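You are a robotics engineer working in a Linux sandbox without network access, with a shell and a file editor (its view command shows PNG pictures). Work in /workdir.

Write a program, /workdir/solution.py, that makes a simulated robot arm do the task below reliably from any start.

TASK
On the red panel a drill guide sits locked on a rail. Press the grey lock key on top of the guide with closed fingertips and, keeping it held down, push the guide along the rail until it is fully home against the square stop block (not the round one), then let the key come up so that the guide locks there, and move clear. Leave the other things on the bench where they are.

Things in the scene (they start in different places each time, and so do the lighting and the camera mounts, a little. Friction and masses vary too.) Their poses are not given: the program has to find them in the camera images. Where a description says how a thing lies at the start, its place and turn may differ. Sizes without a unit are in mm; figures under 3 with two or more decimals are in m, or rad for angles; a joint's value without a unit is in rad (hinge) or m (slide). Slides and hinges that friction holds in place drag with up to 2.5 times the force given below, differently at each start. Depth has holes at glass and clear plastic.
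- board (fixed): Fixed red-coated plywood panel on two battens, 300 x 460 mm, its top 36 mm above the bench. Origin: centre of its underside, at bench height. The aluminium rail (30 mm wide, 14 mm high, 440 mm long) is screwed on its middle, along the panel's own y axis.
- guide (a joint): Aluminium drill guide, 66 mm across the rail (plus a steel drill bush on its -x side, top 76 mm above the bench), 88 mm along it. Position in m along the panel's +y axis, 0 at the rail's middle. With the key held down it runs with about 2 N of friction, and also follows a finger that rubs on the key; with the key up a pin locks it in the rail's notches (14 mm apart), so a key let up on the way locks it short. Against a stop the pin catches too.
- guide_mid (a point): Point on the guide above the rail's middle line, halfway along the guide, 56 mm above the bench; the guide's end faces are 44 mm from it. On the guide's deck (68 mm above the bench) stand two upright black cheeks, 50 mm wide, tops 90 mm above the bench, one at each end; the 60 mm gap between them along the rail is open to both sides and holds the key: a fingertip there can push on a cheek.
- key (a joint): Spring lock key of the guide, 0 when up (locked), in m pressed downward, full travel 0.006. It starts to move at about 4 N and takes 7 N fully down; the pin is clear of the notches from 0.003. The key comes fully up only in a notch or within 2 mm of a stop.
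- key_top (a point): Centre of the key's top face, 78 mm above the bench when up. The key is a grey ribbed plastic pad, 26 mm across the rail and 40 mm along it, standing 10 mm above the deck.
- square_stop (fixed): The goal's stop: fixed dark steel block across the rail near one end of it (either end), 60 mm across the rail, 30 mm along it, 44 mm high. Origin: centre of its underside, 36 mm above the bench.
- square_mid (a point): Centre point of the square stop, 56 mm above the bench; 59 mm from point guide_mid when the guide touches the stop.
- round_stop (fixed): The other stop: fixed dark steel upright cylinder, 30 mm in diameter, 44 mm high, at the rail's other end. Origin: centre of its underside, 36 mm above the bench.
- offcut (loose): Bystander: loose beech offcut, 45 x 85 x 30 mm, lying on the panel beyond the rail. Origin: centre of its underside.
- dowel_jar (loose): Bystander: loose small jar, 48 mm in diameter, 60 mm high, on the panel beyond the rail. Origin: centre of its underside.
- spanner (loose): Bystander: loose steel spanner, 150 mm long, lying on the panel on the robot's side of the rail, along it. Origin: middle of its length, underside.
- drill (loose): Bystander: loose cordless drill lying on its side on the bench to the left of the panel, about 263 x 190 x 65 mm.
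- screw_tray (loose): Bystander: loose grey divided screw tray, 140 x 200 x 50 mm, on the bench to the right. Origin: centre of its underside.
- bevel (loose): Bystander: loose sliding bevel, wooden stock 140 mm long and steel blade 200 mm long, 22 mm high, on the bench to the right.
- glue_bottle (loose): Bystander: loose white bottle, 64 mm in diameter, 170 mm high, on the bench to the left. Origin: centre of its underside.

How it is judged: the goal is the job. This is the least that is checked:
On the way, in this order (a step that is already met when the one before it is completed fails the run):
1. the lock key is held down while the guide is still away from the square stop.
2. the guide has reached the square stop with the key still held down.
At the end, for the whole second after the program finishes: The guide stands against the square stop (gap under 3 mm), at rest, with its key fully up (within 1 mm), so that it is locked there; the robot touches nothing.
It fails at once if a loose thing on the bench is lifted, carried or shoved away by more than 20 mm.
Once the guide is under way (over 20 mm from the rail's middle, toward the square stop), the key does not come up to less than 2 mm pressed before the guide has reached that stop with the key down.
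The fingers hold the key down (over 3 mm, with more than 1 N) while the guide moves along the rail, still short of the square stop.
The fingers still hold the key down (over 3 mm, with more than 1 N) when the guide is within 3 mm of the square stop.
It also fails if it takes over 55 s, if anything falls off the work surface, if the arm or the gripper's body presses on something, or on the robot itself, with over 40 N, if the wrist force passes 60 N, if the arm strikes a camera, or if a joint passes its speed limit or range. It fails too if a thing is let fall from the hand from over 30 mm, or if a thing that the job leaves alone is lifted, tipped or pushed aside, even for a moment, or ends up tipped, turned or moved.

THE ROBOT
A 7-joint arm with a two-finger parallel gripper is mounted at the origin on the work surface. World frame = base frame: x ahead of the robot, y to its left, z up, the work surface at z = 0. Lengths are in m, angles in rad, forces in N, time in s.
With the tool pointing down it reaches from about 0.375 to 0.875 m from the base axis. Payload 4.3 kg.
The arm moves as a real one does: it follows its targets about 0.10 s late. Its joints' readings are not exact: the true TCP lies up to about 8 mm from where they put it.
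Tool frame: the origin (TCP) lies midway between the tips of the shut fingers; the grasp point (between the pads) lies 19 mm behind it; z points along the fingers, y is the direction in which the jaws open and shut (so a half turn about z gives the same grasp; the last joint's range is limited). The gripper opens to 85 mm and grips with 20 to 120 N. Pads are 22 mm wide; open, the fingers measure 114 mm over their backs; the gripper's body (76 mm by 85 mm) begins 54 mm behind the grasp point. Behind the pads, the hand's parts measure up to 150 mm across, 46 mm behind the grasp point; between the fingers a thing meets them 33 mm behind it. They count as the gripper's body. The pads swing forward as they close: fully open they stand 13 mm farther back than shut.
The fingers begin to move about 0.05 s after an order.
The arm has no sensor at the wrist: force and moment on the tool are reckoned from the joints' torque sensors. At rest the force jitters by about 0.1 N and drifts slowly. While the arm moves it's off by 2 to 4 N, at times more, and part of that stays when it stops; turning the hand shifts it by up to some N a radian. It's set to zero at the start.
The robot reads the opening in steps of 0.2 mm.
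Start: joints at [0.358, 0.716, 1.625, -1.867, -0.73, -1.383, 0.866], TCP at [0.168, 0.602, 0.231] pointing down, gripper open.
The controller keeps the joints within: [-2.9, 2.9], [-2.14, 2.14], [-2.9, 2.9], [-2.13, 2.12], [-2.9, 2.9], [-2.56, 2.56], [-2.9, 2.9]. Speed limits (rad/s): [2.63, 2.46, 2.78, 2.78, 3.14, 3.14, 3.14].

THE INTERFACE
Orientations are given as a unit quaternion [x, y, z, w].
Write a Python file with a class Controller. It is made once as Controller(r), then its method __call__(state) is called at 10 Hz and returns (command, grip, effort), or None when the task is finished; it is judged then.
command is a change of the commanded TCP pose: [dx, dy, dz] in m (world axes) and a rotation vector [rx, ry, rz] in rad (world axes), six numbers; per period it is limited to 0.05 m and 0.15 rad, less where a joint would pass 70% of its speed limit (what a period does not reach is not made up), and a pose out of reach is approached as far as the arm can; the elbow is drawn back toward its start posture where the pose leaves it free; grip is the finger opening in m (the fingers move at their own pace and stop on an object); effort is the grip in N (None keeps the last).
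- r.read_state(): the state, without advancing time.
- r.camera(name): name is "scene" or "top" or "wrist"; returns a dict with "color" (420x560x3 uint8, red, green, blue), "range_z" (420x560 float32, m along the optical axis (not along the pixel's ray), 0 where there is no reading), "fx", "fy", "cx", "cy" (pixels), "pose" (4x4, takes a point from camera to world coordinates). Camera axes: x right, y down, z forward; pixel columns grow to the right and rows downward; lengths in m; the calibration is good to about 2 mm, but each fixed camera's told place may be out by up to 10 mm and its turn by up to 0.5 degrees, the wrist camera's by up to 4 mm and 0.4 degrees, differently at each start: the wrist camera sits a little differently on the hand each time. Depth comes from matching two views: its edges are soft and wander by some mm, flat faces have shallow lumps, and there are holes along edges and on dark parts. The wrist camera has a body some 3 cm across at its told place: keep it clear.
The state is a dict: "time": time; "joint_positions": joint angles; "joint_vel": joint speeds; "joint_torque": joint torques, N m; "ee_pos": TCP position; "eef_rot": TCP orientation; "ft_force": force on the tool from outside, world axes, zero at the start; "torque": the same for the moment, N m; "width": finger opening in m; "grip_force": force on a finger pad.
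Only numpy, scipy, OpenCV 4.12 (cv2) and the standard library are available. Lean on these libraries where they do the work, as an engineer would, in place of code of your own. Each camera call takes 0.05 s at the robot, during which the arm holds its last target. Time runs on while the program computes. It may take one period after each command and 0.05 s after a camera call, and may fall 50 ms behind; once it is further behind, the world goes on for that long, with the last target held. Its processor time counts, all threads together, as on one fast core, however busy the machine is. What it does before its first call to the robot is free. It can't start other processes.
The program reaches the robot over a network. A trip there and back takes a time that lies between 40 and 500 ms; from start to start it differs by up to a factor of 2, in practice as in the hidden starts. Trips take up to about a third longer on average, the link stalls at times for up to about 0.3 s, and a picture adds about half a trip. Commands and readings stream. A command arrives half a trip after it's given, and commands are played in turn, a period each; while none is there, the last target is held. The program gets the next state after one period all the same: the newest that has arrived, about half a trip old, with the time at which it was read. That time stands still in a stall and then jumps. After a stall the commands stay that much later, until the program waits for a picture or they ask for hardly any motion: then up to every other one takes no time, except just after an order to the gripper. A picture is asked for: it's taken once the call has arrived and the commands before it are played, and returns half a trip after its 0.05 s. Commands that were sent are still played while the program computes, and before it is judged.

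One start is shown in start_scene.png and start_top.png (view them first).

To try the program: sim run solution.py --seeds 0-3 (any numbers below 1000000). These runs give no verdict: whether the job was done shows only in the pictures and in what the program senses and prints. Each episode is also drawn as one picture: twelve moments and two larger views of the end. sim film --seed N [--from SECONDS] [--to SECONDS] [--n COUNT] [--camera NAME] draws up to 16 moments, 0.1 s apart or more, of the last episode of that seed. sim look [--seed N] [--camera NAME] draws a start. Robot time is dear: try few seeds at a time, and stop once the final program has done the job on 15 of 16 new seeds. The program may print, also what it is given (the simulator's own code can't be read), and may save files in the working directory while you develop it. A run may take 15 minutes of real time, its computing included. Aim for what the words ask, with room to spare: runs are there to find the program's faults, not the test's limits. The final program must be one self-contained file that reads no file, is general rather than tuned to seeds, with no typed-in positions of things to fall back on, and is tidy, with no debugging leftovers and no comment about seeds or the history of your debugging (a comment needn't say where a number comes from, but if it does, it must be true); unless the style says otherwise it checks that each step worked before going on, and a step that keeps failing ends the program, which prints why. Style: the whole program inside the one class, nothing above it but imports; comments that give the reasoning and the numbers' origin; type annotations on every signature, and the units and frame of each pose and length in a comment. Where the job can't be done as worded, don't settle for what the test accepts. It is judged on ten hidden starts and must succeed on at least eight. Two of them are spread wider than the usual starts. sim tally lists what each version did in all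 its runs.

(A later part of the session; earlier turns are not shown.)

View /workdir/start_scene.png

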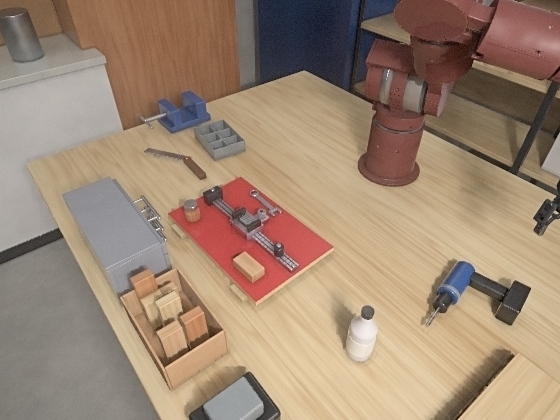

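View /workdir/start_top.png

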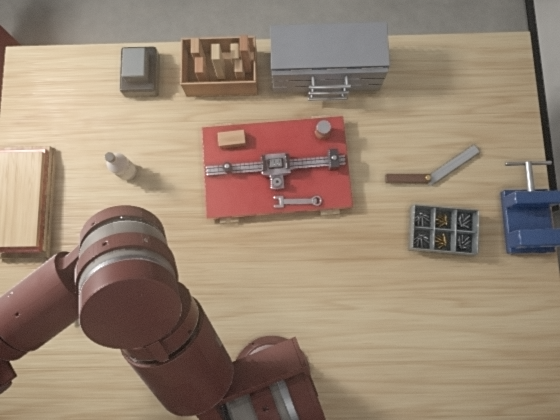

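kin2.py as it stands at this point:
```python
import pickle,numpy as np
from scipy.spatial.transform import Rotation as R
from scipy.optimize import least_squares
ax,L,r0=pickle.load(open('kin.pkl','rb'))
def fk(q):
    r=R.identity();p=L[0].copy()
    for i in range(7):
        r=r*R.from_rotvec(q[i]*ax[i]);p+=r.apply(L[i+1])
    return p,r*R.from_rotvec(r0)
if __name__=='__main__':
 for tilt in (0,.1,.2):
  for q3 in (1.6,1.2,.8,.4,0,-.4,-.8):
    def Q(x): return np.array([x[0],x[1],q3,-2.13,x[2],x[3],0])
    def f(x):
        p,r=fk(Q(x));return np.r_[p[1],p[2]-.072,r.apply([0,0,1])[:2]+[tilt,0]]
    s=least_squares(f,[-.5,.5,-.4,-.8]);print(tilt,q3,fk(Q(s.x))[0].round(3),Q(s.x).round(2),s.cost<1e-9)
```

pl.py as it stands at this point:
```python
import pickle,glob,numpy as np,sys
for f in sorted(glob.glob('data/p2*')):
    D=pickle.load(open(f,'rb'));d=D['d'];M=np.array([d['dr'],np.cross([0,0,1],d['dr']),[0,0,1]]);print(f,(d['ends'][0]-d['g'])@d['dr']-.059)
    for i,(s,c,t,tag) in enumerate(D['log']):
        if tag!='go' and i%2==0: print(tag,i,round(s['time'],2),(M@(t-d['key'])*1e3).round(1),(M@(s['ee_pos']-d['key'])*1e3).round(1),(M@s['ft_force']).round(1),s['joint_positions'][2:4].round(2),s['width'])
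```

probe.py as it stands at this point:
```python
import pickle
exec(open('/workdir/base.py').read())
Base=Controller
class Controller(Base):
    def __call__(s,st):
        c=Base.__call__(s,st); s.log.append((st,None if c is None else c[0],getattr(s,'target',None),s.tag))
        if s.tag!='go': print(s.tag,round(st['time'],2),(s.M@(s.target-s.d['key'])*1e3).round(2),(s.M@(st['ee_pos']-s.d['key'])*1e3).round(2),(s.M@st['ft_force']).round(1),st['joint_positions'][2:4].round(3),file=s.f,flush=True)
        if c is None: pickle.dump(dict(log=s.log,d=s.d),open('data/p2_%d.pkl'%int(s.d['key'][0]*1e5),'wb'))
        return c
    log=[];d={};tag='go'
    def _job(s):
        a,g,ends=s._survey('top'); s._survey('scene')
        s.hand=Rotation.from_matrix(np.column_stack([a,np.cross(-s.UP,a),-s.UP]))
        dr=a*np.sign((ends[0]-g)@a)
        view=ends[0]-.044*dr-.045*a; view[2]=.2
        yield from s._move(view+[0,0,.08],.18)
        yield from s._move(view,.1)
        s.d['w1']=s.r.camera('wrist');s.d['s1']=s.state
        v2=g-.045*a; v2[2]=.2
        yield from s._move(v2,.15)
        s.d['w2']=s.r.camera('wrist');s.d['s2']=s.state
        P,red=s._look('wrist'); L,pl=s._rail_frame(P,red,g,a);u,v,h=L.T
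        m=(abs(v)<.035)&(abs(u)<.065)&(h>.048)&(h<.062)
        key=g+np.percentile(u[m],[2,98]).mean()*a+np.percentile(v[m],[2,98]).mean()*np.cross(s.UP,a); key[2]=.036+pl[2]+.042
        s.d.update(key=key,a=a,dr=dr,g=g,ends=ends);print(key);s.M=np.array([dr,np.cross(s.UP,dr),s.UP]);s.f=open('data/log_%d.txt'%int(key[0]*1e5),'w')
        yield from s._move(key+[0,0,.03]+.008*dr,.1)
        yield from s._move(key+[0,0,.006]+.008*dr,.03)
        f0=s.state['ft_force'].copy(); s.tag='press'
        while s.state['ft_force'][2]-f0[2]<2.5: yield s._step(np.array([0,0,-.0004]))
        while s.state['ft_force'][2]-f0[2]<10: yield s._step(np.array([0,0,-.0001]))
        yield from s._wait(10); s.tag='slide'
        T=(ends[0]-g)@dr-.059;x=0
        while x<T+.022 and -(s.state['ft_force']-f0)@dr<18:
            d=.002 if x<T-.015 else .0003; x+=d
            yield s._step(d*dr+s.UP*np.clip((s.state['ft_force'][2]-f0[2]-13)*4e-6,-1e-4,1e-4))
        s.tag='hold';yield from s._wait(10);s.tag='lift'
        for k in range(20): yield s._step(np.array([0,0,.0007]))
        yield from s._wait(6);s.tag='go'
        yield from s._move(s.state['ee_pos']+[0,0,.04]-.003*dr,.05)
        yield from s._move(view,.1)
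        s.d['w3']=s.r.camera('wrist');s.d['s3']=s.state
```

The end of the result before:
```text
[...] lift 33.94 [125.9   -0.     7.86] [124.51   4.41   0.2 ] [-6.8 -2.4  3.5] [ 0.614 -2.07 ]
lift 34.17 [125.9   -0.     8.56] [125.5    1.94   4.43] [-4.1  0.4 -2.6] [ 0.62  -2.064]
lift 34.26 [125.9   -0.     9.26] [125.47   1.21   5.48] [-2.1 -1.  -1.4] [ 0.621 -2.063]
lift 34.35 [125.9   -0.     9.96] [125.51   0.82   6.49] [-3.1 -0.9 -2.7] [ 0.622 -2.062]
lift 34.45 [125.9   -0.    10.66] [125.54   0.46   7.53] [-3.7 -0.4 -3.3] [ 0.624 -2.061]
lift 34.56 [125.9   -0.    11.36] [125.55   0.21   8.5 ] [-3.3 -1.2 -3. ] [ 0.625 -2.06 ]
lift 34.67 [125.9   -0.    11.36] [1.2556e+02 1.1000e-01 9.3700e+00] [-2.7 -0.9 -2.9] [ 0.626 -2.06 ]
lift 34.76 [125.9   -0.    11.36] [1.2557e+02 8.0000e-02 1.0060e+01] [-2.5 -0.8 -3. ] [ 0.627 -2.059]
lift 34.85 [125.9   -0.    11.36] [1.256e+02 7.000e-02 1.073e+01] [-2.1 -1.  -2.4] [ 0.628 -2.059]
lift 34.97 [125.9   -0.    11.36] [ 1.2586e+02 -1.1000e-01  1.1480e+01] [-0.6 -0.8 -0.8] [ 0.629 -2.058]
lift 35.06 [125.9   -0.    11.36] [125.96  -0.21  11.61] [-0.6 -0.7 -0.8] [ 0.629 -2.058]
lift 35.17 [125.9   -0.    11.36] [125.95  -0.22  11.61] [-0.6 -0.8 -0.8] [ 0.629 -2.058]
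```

```bash
cd /workdir; python3 -c "import matplotlib; print(matplotlib.__version__)"; cat > pl.py <<'E'
import pickle,glob,numpy as np,sys
from scipy.spatial.transform import Rotation as R
from kin2 import fk
np.set_printoptions(linewidth=200,suppress=True)
def jac(q):
    p,r=fk(q);J=[]
    for i in range(7):
        d=q.copy();d[i]+=1e-6;p2,r2=fk(d);J.append(np.r_[p2-p,(r2*r.inv()).as_rotvec()]/1e-6)
    return np.array(J).T
if __name__=='__main__':
  for f in sorted(glob.glob('data/p2*')):
    D=pickle.load(open(f,'rb'));d=D['d'];M=np.array([d['dr'],np.cross([0,0,1],d['dr']),[0,0,1]]);L=D['log'];a=d['a']
    H=R.from_matrix(np.column_stack([a,np.cross([0,0,-1],a),[0,0,-1]]))
    i0=[t[3] for t in L].index('press');q0=L[i0][0]['joint_positions']
    print((M@jac(q0)[:3]).round(3))
    for i in list(range(i0-16,i0+20))+list(range(i0+60,i0+130,2))+list(range(i0+195,i0+240)):
        s,c,t,tag=L[i];e=M@(L[i-4][2]-s['ee_pos'])*1e3;er=M@(H*R.from_quat(s['eef_rot']).inv()).as_rotvec()*1e3
        print(tag,round(s['time'],2),e.round(1),er.round(1),((s['joint_positions']-q0)*1e3).round(1),(M@s['ft_force']).round(0))
E
python3 pl.py
```

```text
[[ 0.517  0.089  0.552  0.088  0.147  0.224  0.   ]
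 [ 0.032  0.268 -0.108 -0.662  0.18  -0.298  0.   ]
 [-0.    -0.481  0.041  0.234 -0.042 -0.     0.   ]]
go 10.56 [-0.3 -0.5  0.2] [-1.8  0.3  0.1] [-58.7 -45.5  78.9   1.2  29.9 -57.6 -12.4] [-1. -2. -1.]
go 10.65 [ 0.  -0.3  0. ] [-1.2 -0.2 -0. ] [-59.  -45.9  78.9   1.   29.2 -57.5 -12.4] [-1. -2. -1.]
go 10.76 [ 0.1 -0.3 -0. ] [-1.  -0.3 -0.1] [-59.1 -46.   78.9   1.   29.  -57.4 -12.4] [-1. -2. -1.]
go 10.85 [ 0.1 -0.3 -0. ] [-1.  -0.3 -0.1] [-59.1 -46.   78.9   0.9  29.  -57.4 -12.4] [-1. -2. -1.]
go 10.96 [ 0.4 -0.1  0. ] [-0.2 -0.1  0.9] [-59.1 -46.   78.    0.9  28.9 -56.3 -12.1] [-0. -2. -1.]
go 11.06 [ 2.3  1.3 -0.7] [ 3.1 -0.9  4.2] [-57.7 -45.4  71.6   0.8  26.4 -51.3 -11.1] [-1. -2. -0.]
go 11.16 [ 3.6  1.8 -0.7] [ 4.9 -1.9  6. ] [-48.8 -39.6  57.1   0.7  21.3 -41.5  -9.4] [-1. -2.  0.]
go 11.26 [3.1 0.9 0.7] [ 2.6 -1.8  5.2] [-33.8 -27.8  38.5   0.5  15.3 -29.4  -7. ] [-2. -2.  1.]
go 11.36 [ 1.6 -0.3  2.3] [-0.8 -1.   2.8] [-18.4 -14.5  21.1   0.2   9.1 -17.1  -4.3] [-1. -3. -1.]
go 11.46 [ 0.4 -1.   2.7] [-2.7 -0.3  0.6] [-6.9 -4.2  8.2  0.   3.8 -7.1 -2. ] [-1. -1.  0.]
go 11.55 [-0.1 -1.1  1.8] [-2.8 -0.1 -0.3] [-1.2  0.5  1.5 -0.   0.9 -1.7 -0.6] [-1. -1.  0.]
go 11.66 [-0.2 -0.8  1. ] [-2.  -0.  -0.3] [-0.   1.2  0.  -0.  -0.  -0.  -0.1] [-0. -1.  1.]
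go 11.77 [-0.2 -0.8  1. ] [-2.  -0.  -0.2] [ 0.   1.2  0.   0.  -0.  -0.  -0. ] [-0. -1.  1.]
go 11.86 [-0.2 -0.8  1. ] [-2.  -0.  -0.2] [ 0.   1.2 -0.   0.   0.   0.   0. ] [-0. -1.  1.]
go 11.94 [-0.2 -0.8  1. ] [-2.  -0.  -0.2] [-0.   1.2  0.   0.  -0.  -0.  -0. ] [-0. -1.  1.]
go 12.05 [-0.1 -0.7  0.8] [-1.6 -0.2 -0.2] [-0.   0.7 -0.   0.   0.  -0.   0. ] [-0. -1.  1.]
press 12.14 [-0.1 -0.5  0.4] [-0.9 -0.4 -0.2] [0. 0. 0. 0. 0. 0. 0.] [-0. -1.  0.]
press 12.26 [ 0.  -0.3  0.1] [-0.4 -0.6 -0.2] [-0.  -0.6  0.   0.  -0.  -0.   0. ] [-0. -1.  0.]
press 12.36 [ 0.  -0.3  0.1] [-0.2 -0.6 -0.2] [ 0.  -0.7  0.  -0.  -0.   0.  -0. ] [-0. -1. -0.]
press 12.45 [ 0.  -0.3  0.1] [-0.2 -0.6 -0.2] [ 0.  -0.7 -0.   0.  -0.   0.  -0. ] [-0. -1. -0.]
press 12.56 [-0.3  0.2 -0.3] [0.9 0.2 0.2] [ 0.  -0.7  0.   0.  -0.1  1.4  0.5] [-1.  0.  0.]
press 12.65 [-0.3  0.6 -0.8] [ 2.1  0.3 -0.6] [ 0.  -0.7  0.   0.  -1.2  2.4  0.6] [-1.  0.  1.]
press 12.76 [ 0.2  0.9 -1.2] [ 2.8 -0.1  0.4] [ 0.  -0.7 -1.1  0.  -1.8  3.2  1.1] [-1.  1.  0.]
press 12.86 [ 1.3  0.8 -1.2] [ 2.9 -0.7  2.2] [ 0.  -0.2 -3.5  0.  -2.2  4.2  1.1] [-0.  0.  1.]
press 12.96 [ 2.1  0.5 -0.8] [ 1.9 -0.8  4. ] [ 0.   1.4 -5.5  0.  -2.8  5.1  1.6] [-0. -0.  1.]
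press 13.06 [ 2.1  0.2 -0.2] [ 0.7 -0.4  3.8] [ 0.9  3.5 -6.7  0.  -3.3  6.   1.6] [-0. -0.  1.]
press 13.12 [ 1.6  0.  -0. ] [ 0.1 -0.2  2.8] [ 2.1  4.6 -7.4 -0.  -3.6  6.6  1.7] [-1. -0.  0.]
press 13.23 [ 0.8 -0.1  0.2] [-0.1 -0.1  1.7] [ 4.4  5.7 -8.6  0.  -4.2  7.6  2.2] [-1. -0.  0.]
press 13.36 [ 0.4 -0.1  0.2] [ 0.  -0.2  1. ] [  6.4   6.5 -10.2   0.   -4.8   8.8   2.6] [-2. -1.  0.]
press 13.45 [ 0.4 -0.   0.1] [ 0.1 -0.3  0.7] [  7.3   7.2 -11.3   0.   -5.3   9.6   2.8] [-2. -0.  1.]
press 13.56 [ 0.4 -0.   0.1] [ 0.1 -0.3  0.8] [  8.3   7.9 -12.5   0.   -5.9  10.5   3.1] [-2.  0.  4.]
press 13.67 [ 0.4 -0.   0.1] [ 0.1 -0.3  0.7] [  9.1   8.8 -13.7   0.   -6.5  11.5   3.3] [-2.  0.  4.]
press 13.76 [ 0.4 -0.   0.1] [ 0.1 -0.3  0.9] [  9.9   9.6 -14.7   0.   -7.   12.4   3.7] [-2. -0.  4.]
press 13.85 [ 0.4 -0.   0.1] [ 0.  -0.2  0.8] [ 10.5  10.3 -15.6   0.   -7.4  13.1   3.9] [-2. -1.  4.]
press 13.96 [ 0.4 -0.1  0.1] [-0.  -0.2  0.7] [ 10.7  10.6 -15.9   0.   -7.5  13.4   3.9] [-2. -1.  5.]
press 14.06 [ 0.4 -0.   0. ] [ 0.  -0.2  0.6] [ 10.8  10.6 -16.    0.   -7.6  13.5   3.8] [-2. -1.  5.]
press 18.17 [ 0.4 -0.  -0. ] [ 0.  -0.3  0.9] [ 19.1  18.5 -27.4   0.  -13.   22.7   7. ] [-2.  1.  7.]
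press 18.36 [ 0.4 -0.  -0. ] [ 0.  -0.3  0.7] [ 19.5  18.9 -27.9   0.  -13.3  23.2   7. ] [-1.  1.  7.]
press 18.56 [ 0.4  0.  -0.1] [ 0.1 -0.3  0.5] [ 19.9  19.2 -28.4   0.  -13.6  23.6   7. ] [-1.  2. 12.]
press 18.73 [ 0.4  0.  -0.2] [ 0.2 -0.5  0.8] [ 20.3  19.3 -28.8   0.  -13.8  23.8   7.4] [-1.  3. 17.]
press 18.96 [ 0.4  0.  -0.3] [ 0.2 -0.6  0.6] [ 20.6  19.4 -29.1   0.  -13.9  23.9   7.4] [-1.  4. 20.]
press 19.17 [ 0.4  0.  -0.3] [ 0.2 -0.6  0.6] [ 20.6  19.4 -29.1   0.  -13.9  23.9   7.4] [-1.  4. 20.]
press 19.32 [ 0.4  0.  -0.3] [ 0.2 -0.6  0.6] [ 20.6  19.4 -29.1   0.  -13.9  23.9   7.4] [-1.  4. 20.]
slide 19.56 [ 0.4  0.  -0.3] [ 0.2 -0.6  0.6] [ 20.6  19.4 -29.1   0.  -13.9  23.9   7.4] [-1.  4. 20.]
slide 19.75 [ 0.4  0.  -0.3] [ 0.2 -0.6  0.6] [ 20.6  19.4 -29.1   0.  -13.9  23.9   7.4] [-1.  4. 20.]
slide 19.95 [ 0.9 -0.  -0.2] [ 0.3 -0.6  1.9] [ 23.5  19.4 -29.1   0.  -14.   23.9  11.6] [-5.  1. 19.]
slide 20.15 [ 0.8 -0.2 -0.2] [ 0.6 -0.9  0.6] [ 31.6  19.4 -29.1   0.1 -14.7  24.   19.1] [-4. -2. 17.]
slide 20.36 [ 0.7 -0.4 -0.1] [ 0.6 -0.8  0.4] [ 39.5  19.7 -29.1   0.1 -14.9  24.1  26.9] [-5. -9. 23.]
slide 20.57 [ 0.7 -0.6 -0. ] [ 0.9 -1.1 -0.2] [ 47.3  19.8 -29.1   0.2 -15.8  24.2  34.8] [ -5. -15.  25.]
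slide 20.76 [ 1.1 -0.8  0.1] [ 1.1 -1.3 -0.6] [ 54.4  19.9 -29.1   0.2 -16.4  24.3  42. ] [ -6. -20.  27.]
slide 20.94 [ 1.5 -0.9  0.2] [ 1.6 -1.1 -0.9] [ 61.1  20.  -29.1   0.3 -16.8  24.8  48.8] [ -6. -24.  29.]
slide 21.16 [ 1.3 -0.8  0.3] [ 2.  -0.7 -0.5] [ 69.1  20.5 -29.1   1.3 -16.7  24.7  56.8] [ -6. -19.  30.]
slide 21.36 [ 1.4 -0.8  0.4] [ 2.3 -0.4 -0.2] [ 76.5  20.9 -29.1   2.2 -16.7  24.6  64.2] [ -6. -16.  30.]
slide 21.55 [ 1.6 -0.8  0.5] [ 2.7 -0.1  0.1] [ 83.5  21.3 -29.1   3.1 -16.7  24.6  71.2] [ -5. -14.  30.]
slide 21.76 [ 1.5 -0.8  0.7] [3.1 0.3 0.4] [ 91.1  21.8 -29.1   4.1 -16.7  24.5  78.8] [ -5. -10.  30.]
slide 21.95 [ 2.  -0.8  0.8] [3.1 0.2 0.7] [ 98.1  22.3 -29.1   5.4 -16.7  23.6  85.7] [ -5. -11.  26.]
slide 22.16 [ 2.2 -0.9  0.9] [ 2.9 -0.1  1.2] [105.6  23.  -29.1   6.9 -16.7  22.3  93.3] [ -4. -11.  24.]
slide 22.37 [ 2.3 -1.   1. ] [ 2.7 -0.3  1.7] [113.1  23.7 -29.1   8.6 -16.7  21.  100.8] [ -4. -12.  22.]
slide 22.53 [ 2.9 -1.   1. ] [ 2.6 -0.2  1.6] [119.1  24.4 -28.5   9.9 -16.7  19.8 106.8] [ -4. -11.  20.]
slide 22.76 [ 2.4 -1.1  1.1] [ 2.4 -0.1  1.6] [127.3  25.3 -27.8  11.9 -16.7  18.3 115. ] [ -4. -11.  19.]
slide 22.96 [ 2.4 -1.2  1.1] [ 2.3 -0.1  1.7] [134.5  26.1 -27.3  13.7 -16.7  17.  122.3] [ -4. -11.  18.]
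slide 23.15 [ 2.6 -1.2  1.2] [ 2.1 -0.   1.9] [141.4  27.  -26.8  15.5 -16.7  15.6 129.2] [ -5. -11.  16.]
slide 23.36 [ 2.8 -1.3  1.2] [2.  0.1 2.1] [148.3  27.9 -26.4  17.4 -16.7  14.2 136.1] [ -4. -11.  17.]
slide 23.56 [ 2.8 -1.3  1.2] [1.8 0.1 2.3] [155.4  28.9 -25.9  19.5 -16.7  12.7 143.3] [ -5. -10.  16.]
slide 23.77 [ 2.6 -1.4  1.3] [1.7 0.2 2.4] [162.9  30.  -25.3  21.7 -16.7  11.1 150.8] [ -6. -10.  16.]
slide 23.94 [ 3.1 -1.4  1.3] [1.5 0.3 2.6] [169.1  31.  -24.8  23.6 -16.7   9.7 157. ] [ -6. -10.  16.]
slide 24.15 [ 2.9 -1.5  1.3] [1.3 0.4 2.9] [176.5  32.1 -24.3  26.  -16.7   8.  164.5] [ -7. -10.  16.]
slide 24.36 [ 2.7 -1.5  1.3] [1.2 0.5 3.1] [183.9  33.3 -23.7  28.5 -16.7   6.3 171.8] [ -6. -10.  16.]
slide 24.56 [ 2.9 -1.6  1.3] [1.1 0.1 2.7] [191.   34.6 -23.1  30.8 -17.5   4.3 178.9] [-5. -8. 15.]
slide 24.73 [ 2.6 -1.6  1.4] [1.  0.2 2. ] [195.5  35.4 -22.7  32.5 -17.5   3.2 182.7] [-5. -8. 16.]
slide 24.96 [ 2.8 -1.6  1.4] [1.  0.2 2.7] [196.2  35.4 -22.6  32.7 -17.5   3.  184. ] [-6. -9. 14.]
hold 31.62 [ 5.1 -2.7  1.6] [-1.9 -3.3  4.2] [229.9  42.  -20.2  45.7 -19.3 -10.1 218.7] [-19.  -6.  17.]
hold 31.75 [ 5.2 -2.8  1.6] [-2.1 -3.5  4.3] [230.5  42.1 -20.2  45.9 -19.3 -10.5 219.4] [-19.  -6.  17.]
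hold 31.85 [ 5.3 -2.9  1.7] [-2.3 -3.7  4.3] [231.   42.2 -20.2  46.1 -19.3 -10.8 219.9] [-19.  -6.  18.]
hold 31.96 [ 5.4 -2.9  1.7] [-2.4 -3.8  4.3] [231.4  42.3 -20.2  46.2 -19.3 -11.1 220.2] [-20.  -5.  18.]
hold 32.05 [ 5.4 -2.9  1.7] [-2.4 -3.9  4.3] [231.5  42.3 -20.2  46.3 -19.3 -11.2 220.2] [-20.  -6.  18.]
hold 32.16 [ 5.4 -2.9  1.7] [-2.4 -3.9  4.3] [231.5  42.3 -20.2  46.3 -19.3 -11.2 220.2] [-20.  -6.  18.]
hold 32.24 [ 5.4 -2.9  1.7] [-2.4 -3.9  4.3] [231.5  42.3 -20.2  46.3 -19.3 -11.2 220.2] [-20.  -6.  18.]
hold 32.35 [ 5.4 -2.9  1.7] [-2.4 -3.9  4.3] [231.5  42.3 -20.2  46.3 -19.3 -11.2 220.2] [-20.  -6.  18.]
hold 32.46 [ 5.4 -2.9  1.7] [-2.4 -3.9  4.3] [231.5  42.3 -20.2  46.3 -19.3 -11.1 220.2] [-20.  -6.  18.]
hold 32.54 [ 5.4 -2.9  1.7] [-2.4 -3.9  4.3] [231.5  42.3 -20.2  46.3 -19.3 -11.2 220.2] [-20.  -6.  18.]
lift 32.65 [ 5.4 -2.9  1.7] [-2.4 -3.9  4.3] [231.5  42.3 -20.2  46.3 -19.3 -11.2 220.2] [-20.  -6.  18.]
lift 32.76 [ 5.4 -2.9  1.7] [-2.4 -3.9  4.3] [231.5  42.3 -20.2  46.3 -19.3 -11.2 220.2] [-20.  -6.  18.]
lift 32.83 [ 5.4 -2.9  1.7] [-2.4 -3.9  4.3] [231.5  42.3 -20.2  46.3 -19.3 -11.2 220.2] [-20.  -6.  18.]
lift 32.96 [ 5.4 -2.9  1.7] [-2.4 -3.9  4.3] [231.5  42.3 -20.2  46.3 -19.3 -11.2 220.2] [-20.  -6.  18.]
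lift 33.03 [ 5.4 -3.   2.4] [-2.7 -4.1  4.2] [231.5  42.3 -20.   46.4 -19.3 -11.7 220.2] [-17.  -7.  15.]
lift 33.16 [ 4.5 -3.2  2.9] [-3.2 -3.9  2.5] [231.5  42.3 -18.   46.7 -19.2 -13.  220.2] [-9. -3.  7.]
lift 33.26 [ 3.8 -3.5  3.5] [-3.9 -3.8  1. ] [231.5  42.3 -16.2  46.7 -19.2 -14.1 220.2] [-9. -5.  7.]
lift 33.36 [ 3.5 -3.7  4.1] [-4.4 -4.1 -0.9] [231.5  42.2 -15.2  46.7 -19.2 -15.2 219.2] [-8. -6.  6.]
lift 33.43 [ 3.3 -3.8  4.5] [-4.7 -4.1 -1.4] [231.5  41.6 -14.5  46.9 -18.3 -16.2 218.5] [-8. -4.  6.]
lift 33.56 [ 2.9 -4.   4.2] [-4.9 -4.2 -1.6] [231.5  39.9 -13.4  47.6 -16.  -18.5 217.2] [-8. -3.  5.]
lift 33.67 [ 2.5 -4.1  4.2] [-4.8 -4.2 -2.5] [231.5  38.4 -12.3  47.8 -14.6 -20.  216.1] [-8. -3.  4.]
lift 33.77 [ 2.1 -4.2  4.2] [-4.8 -4.2 -3.2] [231.5  37.2 -11.2  48.  -13.2 -21.4 215.1] [-8. -3.  4.]
lift 33.85 [ 1.8 -4.3  4.3] [-4.9 -4.1 -3.8] [231.5  36.1 -10.4  48.3 -12.  -22.5 214.3] [-7. -3.  4.]
lift 33.94 [ 1.4 -4.4  4.2] [-5.3 -4.1 -4.6] [231.3  34.8  -9.   49.2  -9.8 -24.9 212.4] [-7. -2.  4.]
lift 33.94 [ 1.4 -4.4  4.9] [-5.3 -4.1 -4.6] [231.3  34.8  -9.   49.2  -9.8 -24.9 212.4] [-7. -2.  4.]
lift 34.17 [ 0.4 -1.9  1.3] [-2.5 -1.5 -1.1] [226.4  28.9  -2.7  54.8  -2.6 -32.1 209. ] [-4.  0. -3.]
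lift 34.26 [ 0.4 -1.2  1. ] [-1.1 -0.8 -0.7] [225.1  27.2  -1.7  55.6  -1.4 -32.9 207.8] [-2. -1. -1.]
lift 34.35 [ 0.4 -0.8  0.7] [-0.8 -0.5 -0.1] [224.   25.7  -0.5  56.8   0.6 -34.9 206.6] [-3. -1. -3.]
lift 34.45 [ 0.4 -0.5  0.3] [-0.4 -0.4  0.3] [222.9  24.1   0.9  57.9   2.3 -37.  205.4] [-4. -0. -3.]
lift 34.56 [ 0.4 -0.2  0.1] [-0.1 -0.2  0.6] [221.9  22.5   2.2  58.6   3.9 -38.7 204.2] [-3. -1. -3.]
lift 34.67 [ 0.3 -0.1 -0.1] [ 0.1 -0.1  0.7] [221.   21.    3.3  59.1   5.5 -40.3 203. ] [-3. -1. -3.]
lift 34.76 [ 0.3 -0.1 -0.1] [ 0.1 -0.1  0.7] [220.4  19.8   4.3  59.5   6.9 -41.8 202. ] [-2. -1. -3.]
lift 34.85 [ 0.3 -0.1 -0.1] [ 0.1 -0.1  0.7] [219.8  18.6   5.2  59.9   8.2 -43.2 201.1] [-2. -1. -2.]
lift 34.97 [ 0.   0.1 -0.1] [0.5 0.3 0.7] [219.2  17.3   6.2  60.4   9.5 -44.2 200.3] [-1. -1. -1.]
lift 35.06 [-0.1  0.2 -0.3] [0.8 0.4 0.6] [219.1  17.1   6.4  60.5   9.6 -44.2 200.2] [-1. -1. -1.]
lift 35.17 [-0.1  0.2 -0.3] [0.8 0.4 0.6] [219.1  17.1   6.4  60.5   9.6 -44.2 200.2] [-1. -1. -1.]
go 35.25 [-0.1  0.2 -0.3] [0.8 0.5 0.6] [219.1  17.1   6.4  60.5   9.6 -44.2 200.2] [-1. -1. -1.]
go 35.34 [-0.1  0.2 -0.3] [0.8 0.5 0.6] [219.1  17.1   6.4  60.5   9.6 -44.2 200.2] [-1. -1. -1.]
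go 35.46 [ 0.1  0.1 -0.3] [0.5 0.1 0.6] [219.2  17.1   6.4  60.5   9.6 -44.6 200.2] [-0. -1. -1.]
go 35.55 [ 0.4 -0.1 -0.3] [-0.2 -0.6 -0. ] [219.1  17.1   6.4  60.5   9.6 -45.6 199.5] [-0. -1. -0.]
go 35.62 [ 0.9 -0.9  1.2] [-1.5 -1.2  0. ] [218.2  16.4   6.7  60.5  11.3 -47.5 197.7] [-0. -1. -0.]
go 35.74 [ 1.2 -1.9  1.4] [-4.3 -1.5  0.4] [212.9   8.7  13.   62.4  21.9 -58.4 189.5] [ 0. -1. -1.]
go 35.85 [ 0.5 -1.1 -0.2] [-2.5 -0.6  0.1] [204.9  -5.6  23.7  66.9  35.9 -73.2 178.5] [-1. -1. -1.]
go 35.96 [ 0.3  0.  -2.3] [ 0.6 -0.2  0.1] [195.7 -22.8  34.9  72.4  51.7 -90.3 165.8] [ 0. -1. -1.]
go 36.02 [ 0.2  0.4 -0.2] [ 1.7 -0.3  0.5] [ 190.4  -32.7   40.8   75.7   61.2 -100.8  158.1] [-0. -2. -2.]
Traceback (most recent call last):
  File "<string>", line 1, in <module>
    import matplotlib; print(matplotlib.__version__)
    ^^^^^^^^^^^^^^^^^
ModuleNotFoundError: No module named 'matplotlib'
```

```bash
cd /workdir; rm data/log_*; python3 - <<'E'
s=open('probe.py').read()
i=s.index("        while s.state['ft_force'][2]-f0[2]<2.5");j=s.index("s.tag='hold'")
s=s[:i]+"""        while s.state['ft_force'][2]-f0[2]<2.8: yield s._step(np.array([0,0,-.0003]))
        zt=s.state['ee_pos'][2]
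        while s.target[2]>zt-.0046: yield s._step(np.array([0,0,-.0003]))
        yield from s._wait(6); s.tag='slide'
        T=(ends[0]-g)@dr-.059;x=0;n=0
        while x<T-.02:
            n+=1;d=min(.002,n*.0001); x+=d
            yield s._step(d*dr)
        yield from s._wait(6); s.tag='stair'
        while s.state['ft_force'][2]-f0[2]<28:
            yield s._step(np.array([0,0,-.0003])); yield from s._wait(6)
        yield from s._wait(10)
        for k in range(8):
            yield s._step(np.array([0,0,.0004])); yield from s._wait(5)
        return
        """+s[j:]
open('probe.py','w').write(s)
E
sim run probe.py --seeds 4; awk 'NR%2==0' data/log_*.txt
```

```text
seed 4: ran (29.73 s)
  peaks (forces smoothed over 0.04 s; joint_speed as a share of its limit): {'wrist_N': 34.89, 'joint_speed': 0.82}
  printed:
    top [ 0.584 -0.029  0.036] [0.469 0.31 ] 51.3 [(189, np.float64(-0.1612)), (64, np.float64(0.1644))] 501 -0.0041
    scene [ 0.573 -0.044  0.036] [0.488 0.31 ] 51.6 [(146, np.float64(-0.1313)), (72, np.float64(0.1879))] 384 0.0138
    5.675 err [-0.      0.0023 -0.0003] [-0.67  0.21  0.57 -1.88 -0.13 -1.08 -0.95]
    7.1667 err [-0.0022 -0.0006 -0.0006] [-0.73  0.3   0.66 -2.02 -0.24 -0.9  -0.84]
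    8.9333 err [ 0.0017 -0.0002  0.0007] [-0.64  0.39  0.81 -1.93 -0.34 -0.96 -0.56]
    [ 0.58527811 -0.0241357   0.07401962]
    11.15 err [ 0.      0.0004 -0.0001] [-0.54  0.58  0.8  -1.97 -0.56 -0.83 -0.33]
    12.65 err [-0.0008  0.0002 -0.0007] [-0.53  0.62  0.77 -1.99 -0.61 -0.78 -0.3 ]
seed 4 drawn, picture: /workdir/pics/film_10_4.png
1 run
press 12.74 [8.  0.  5.4] [ 8.32 -0.6   5.63] [-2.8  0.3  0.6] [ 0.77  -1.985]
press 12.94 [8.  0.  4.8] [ 8.24 -0.48  5.78] [-2.6  0.3  0.7] [ 0.77  -1.985]
press 13.13 [8.  0.  4.2] [8.59 0.41 5.74] [-2.9 -0.2  0.7] [ 0.768 -1.985]
press 13.35 [8.  0.  3.6] [8.6  0.94 5.73] [-3.4 -0.6  1.3] [ 0.768 -1.985]
press 13.54 [8. 0. 3.] [8.79 1.07 4.89] [-3.1 -0.4  0.9] [ 0.767 -1.985]
press 13.74 [8.  0.  2.4] [8.8  0.23 3.34] [-3.1  3.   5.5] [ 0.766 -1.986]
press 13.95 [8.  0.  1.8] [ 8.69 -0.02  2.69] [-2.4  3.2  5.8] [ 0.765 -1.986]
press 14.13 [8.  0.  1.2] [ 8.65 -0.1   2.07] [-1.9  3.9  6.5] [ 0.764 -1.987]
press 14.34 [8.  0.  0.6] [ 8.62 -0.14  1.39] [-1.8  4.   6.5] [ 0.763 -1.987]
press 14.55 [8. 0. 0.] [ 8.61 -0.16  0.78] [-2.1  3.8  7. ] [ 0.763 -1.987]
press 14.75 [ 8.   0.  -0.6] [ 8.61 -0.16  0.18] [-2.   3.9  7.3] [ 0.762 -1.987]
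press 14.93 [ 8.   0.  -0.9] [ 8.61 -0.15 -0.36] [-1.8  4.   7.8] [ 0.761 -1.988]
press 15.14 [ 8.   0.  -0.9] [ 8.61 -0.15 -0.97] [-1.4  4.6  7.8] [ 0.76  -1.988]
press 15.33 [ 8.   0.  -0.9] [ 8.62 -0.16 -1.14] [-1.4  4.9  7.9] [ 0.76  -1.988]
slide 15.53 [ 8.1  0.  -0.9] [ 8.62 -0.16 -1.13] [-1.4  4.9  7.9] [ 0.76  -1.988]
slide 15.74 [ 8.6  0.  -0.9] [ 8.62 -0.16 -1.14] [-1.5  4.9  7.9] [ 0.76  -1.988]
slide 15.93 [ 9.5  0.  -0.9] [ 8.61 -0.17 -1.14] [-1.5  4.9  7.9] [ 0.76  -1.988]
slide 16.12 [10.8  0.  -0.9] [ 8.53 -0.53 -1.38] [-2.7  6.4  7.9] [ 0.76  -1.989]
slide 16.34 [12.5  0.  -0.9] [ 8.52 -0.96 -1.65] [-2.6  6.7  7.8] [ 0.76 -1.99]
slide 16.53 [14.6  0.  -0.9] [ 8.55 -1.34 -2.  ] [-3.6 10.7 22.7] [ 0.76  -1.991]
slide 16.75 [17.1  0.  -0.9] [ 8.61 -1.35 -2.11] [-7.1 11.6 32.1] [ 0.759 -1.993]
slide 16.94 [20.  -0.  -0.9] [10.05 -1.37 -2.07] [-6.7 12.8 27.7] [ 0.759 -1.996]
slide 17.14 [23.3 -0.  -0.9] [12.88 -1.27 -2.1 ] [-7.   8.8 30.5] [ 0.758 -2.001]
slide 17.34 [27.  -0.  -0.9] [15.8  -1.19 -2.1 ] [-7.3  7.3 30.4] [ 0.757 -2.005]
slide 17.53 [31.  -0.  -0.9] [19.04 -1.1  -2.11] [-8.6  5.4 30.9] [ 0.756 -2.011]
slide 17.73 [35.  -0.  -0.9] [22.81 -0.99 -2.12] [-8.8  3.4 31.4] [ 0.755 -2.017]
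slide 17.94 [39.  -0.  -0.9] [27.06 -0.93 -2.13] [-8.6  3.  32.1] [ 0.753 -2.023]
slide 18.14 [43.  -0.  -0.9] [31.06 -0.87 -2.13] [-8.1  3.4 31.9] [ 0.751 -2.029]
slide 18.35 [47.  -0.  -0.9] [35.23 -0.82 -2.12] [-7.5  5.3 30.5] [ 0.749 -2.035]
slide 18.53 [51.  -0.  -0.9] [38.91 -0.77 -2.12] [-7.4  4.8 30.5] [ 0.747 -2.04 ]
slide 18.73 [55.  -0.  -0.9] [42.75 -0.73 -2.12] [-6.7  3.7 30.1] [ 0.744 -2.046]
slide 18.94 [59.  -0.  -0.9] [47.09 -0.68 -2.12] [-6.4  4.  30.9] [ 0.741 -2.051]
slide 19.13 [63.  -0.  -0.9] [50.93 -0.63 -2.12] [-6.6  3.9 29.7] [ 0.738 -2.056]
slide 19.35 [67.  -0.  -0.9] [55.28 -0.58 -2.12] [-7.1  4.2 29.8] [ 0.735 -2.062]
slide 19.54 [71.  -0.  -0.9] [59.12 -0.54 -2.12] [-8.   4.1 30.1] [ 0.731 -2.066]
slide 19.74 [75.  -0.  -0.9] [63.13 -0.49 -2.12] [-7.8  3.8 29.5] [ 0.727 -2.071]
slide 19.93 [79.  -0.  -0.9] [66.81 -0.44 -2.12] [-8.5  2.9 30. ] [ 0.723 -2.075]
slide 20.14 [83.  -0.  -0.9] [71.15 -0.4  -2.12] [-8.3  3.7 28.6] [ 0.717 -2.08 ]
slide 20.34 [87.  -0.  -0.9] [75.17 -0.34 -2.12] [-7.9  4.9 29. ] [ 0.711 -2.084]
slide 20.53 [87.  -0.  -0.9] [79.01 -0.3  -2.12] [-8.7  5.1 28.9] [ 0.705 -2.087]
slide 20.73 [87.  -0.  -0.9] [82.92 -0.25 -2.12] [-7.8  5.1 28.3] [ 0.698 -2.09 ]
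slide 20.94 [87.  -0.  -0.9] [83.63 -0.25 -2.1 ] [-7.3  5.3 26.8] [ 0.697 -2.091]
stair 21.12 [87.  -0.  -1.2] [83.64 -0.24 -2.1 ] [-7.3  5.2 26.8] [ 0.697 -2.091]
stair 21.34 [87.  -0.  -1.2] [83.63 -0.24 -2.1 ] [-7.3  5.2 26.9] [ 0.697 -2.091]
stair 21.55 [87.  -0.  -1.2] [83.63 -0.24 -2.09] [-7.3  5.2 26.9] [ 0.697 -2.091]
stair 21.73 [87.  -0.  -1.5] [83.63 -0.24 -2.09] [-7.4  5.2 26.9] [ 0.697 -2.091]
stair 21.94 [87.  -0.  -1.5] [83.64 -0.24 -2.1 ] [-7.3  5.2 27. ] [ 0.697 -2.091]
stair 22.15 [87.  -0.  -1.5] [83.65 -0.13 -2.13] [-7.4  0.3 29.6] [ 0.697 -2.091]
stair 22.34 [87.  -0.  -1.5] [83.65 -0.11 -2.13] [-7.4 -0.7 30.2] [ 0.697 -2.091]
stair 22.52 [87.  -0.  -1.5] [83.65 -0.11 -2.13] [-7.4 -0.7 30.2] [ 0.697 -2.091]
stair 22.73 [87.  -0.  -1.5] [83.65 -0.12 -2.13] [-7.4 -0.7 30.2] [ 0.697 -2.091]
stair 22.94 [87.  -0.  -1.5] [83.65 -0.11 -2.13] [-7.4 -0.7 30.1] [ 0.697 -2.091]
stair 23.15 [87.  -0.  -1.5] [83.65 -0.11 -2.13] [-7.3 -0.7 30.3] [ 0.697 -2.091]
stair 23.34 [87.  -0.  -1.5] [83.65 -0.12 -2.13] [-7.3 -0.7 30.2] [ 0.697 -2.091]
stair 23.54 [87.  -0.  -1.1] [83.65 -0.11 -2.13] [-7.3 -0.7 30.2] [ 0.697 -2.091]
stair 23.73 [87.  -0.  -1.1] [83.65 -0.11 -2.13] [-7.3 -0.7 30.3] [ 0.697 -2.091]
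stair 23.93 [87.  -0.  -1.1] [83.65 -0.11 -2.13] [-7.3 -0.7 30.3] [ 0.697 -2.091]
stair 24.14 [87.  -0.  -0.7] [83.65 -0.12 -2.13] [-7.3 -0.8 30.2] [ 0.697 -2.091]
stair 24.34 [87.  -0.  -0.7] [83.65 -0.12 -2.13] [-7.2 -0.6 30.2] [ 0.697 -2.091]
stair 24.53 [87.  -0.  -0.7] [83.63 -0.23 -2.15] [-5.7  4.4 31.5] [ 0.696 -2.091]
stair 24.74 [87.  -0.  -0.3] [83.62 -0.23 -2.15] [-5.8  4.4 31.4] [ 0.696 -2.091]
stair 24.94 [87.  -0.  -0.3] [83.63 -0.23 -2.14] [-5.8  4.2 30.5] [ 0.696 -2.091]
stair 25.14 [87.  -0.  -0.3] [83.61 -0.3  -1.97] [-4.9  7.6 17. ] [ 0.696 -2.091]
stair 25.34 [87.  -0.   0.1] [83.61 -0.3  -1.98] [-4.9  7.6 17. ] [ 0.696 -2.091]
stair 25.53 [87.  -0.   0.1] [83.63 -0.29 -1.98] [-5.9  7.1 16.9] [ 0.696 -2.091]
stair 25.74 [87.  -0.   0.1] [83.89 -0.29 -1.89] [-7.9  6.6  9.4] [ 0.696 -2.091]
stair 25.95 [87.  -0.   0.5] [83.89 -0.29 -1.89] [-7.9  6.5  9.5] [ 0.696 -2.091]
stair 26.14 [87.  -0.   0.5] [83.89 -0.29 -1.89] [-8.   6.5  9.5] [ 0.696 -2.091]
stair 26.34 [87.  -0.   0.5] [83.9  -0.43 -1.72] [-3.8  5.   7. ] [ 0.696 -2.091]
stair 26.55 [87.  -0.   0.9] [83.9  -0.43 -1.71] [-3.7  4.7  6.9] [ 0.696 -2.091]
stair 26.74 [87.  -0.   0.9] [83.93 -0.39 -1.71] [-6.5  3.1  6.9] [ 0.696 -2.091]
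stair 26.94 [87.  -0.   0.9] [84.12 -0.36 -1.44] [-8.   1.   6.6] [ 0.696 -2.091]
stair 27.14 [87.  -0.   1.3] [84.12 -0.36 -1.43] [-7.9  0.9  6.7] [ 0.696 -2.091]
stair 27.34 [87.  -0.   1.3] [84.12 -0.36 -1.43] [-7.9  1.1  6.7] [ 0.696 -2.091]
stair 27.54 [87.  -0.   1.3] [84.09 -0.36 -1.14] [-6.   1.   6.5] [ 0.696 -2.091]
stair 27.74 [87.  -0.   1.7] [84.09 -0.35 -1.12] [-6.   0.6  6.5] [ 0.696 -2.091]
stair 27.95 [87.  -0.   1.7] [84.12 -0.33 -1.11] [-7.3 -0.1  6.5] [ 0.696 -2.091]
stair 28.14 [87.  -0.   1.7] [84.34 -0.29 -0.87] [-7.4 -1.9  6.1] [ 0.696 -2.091]
```

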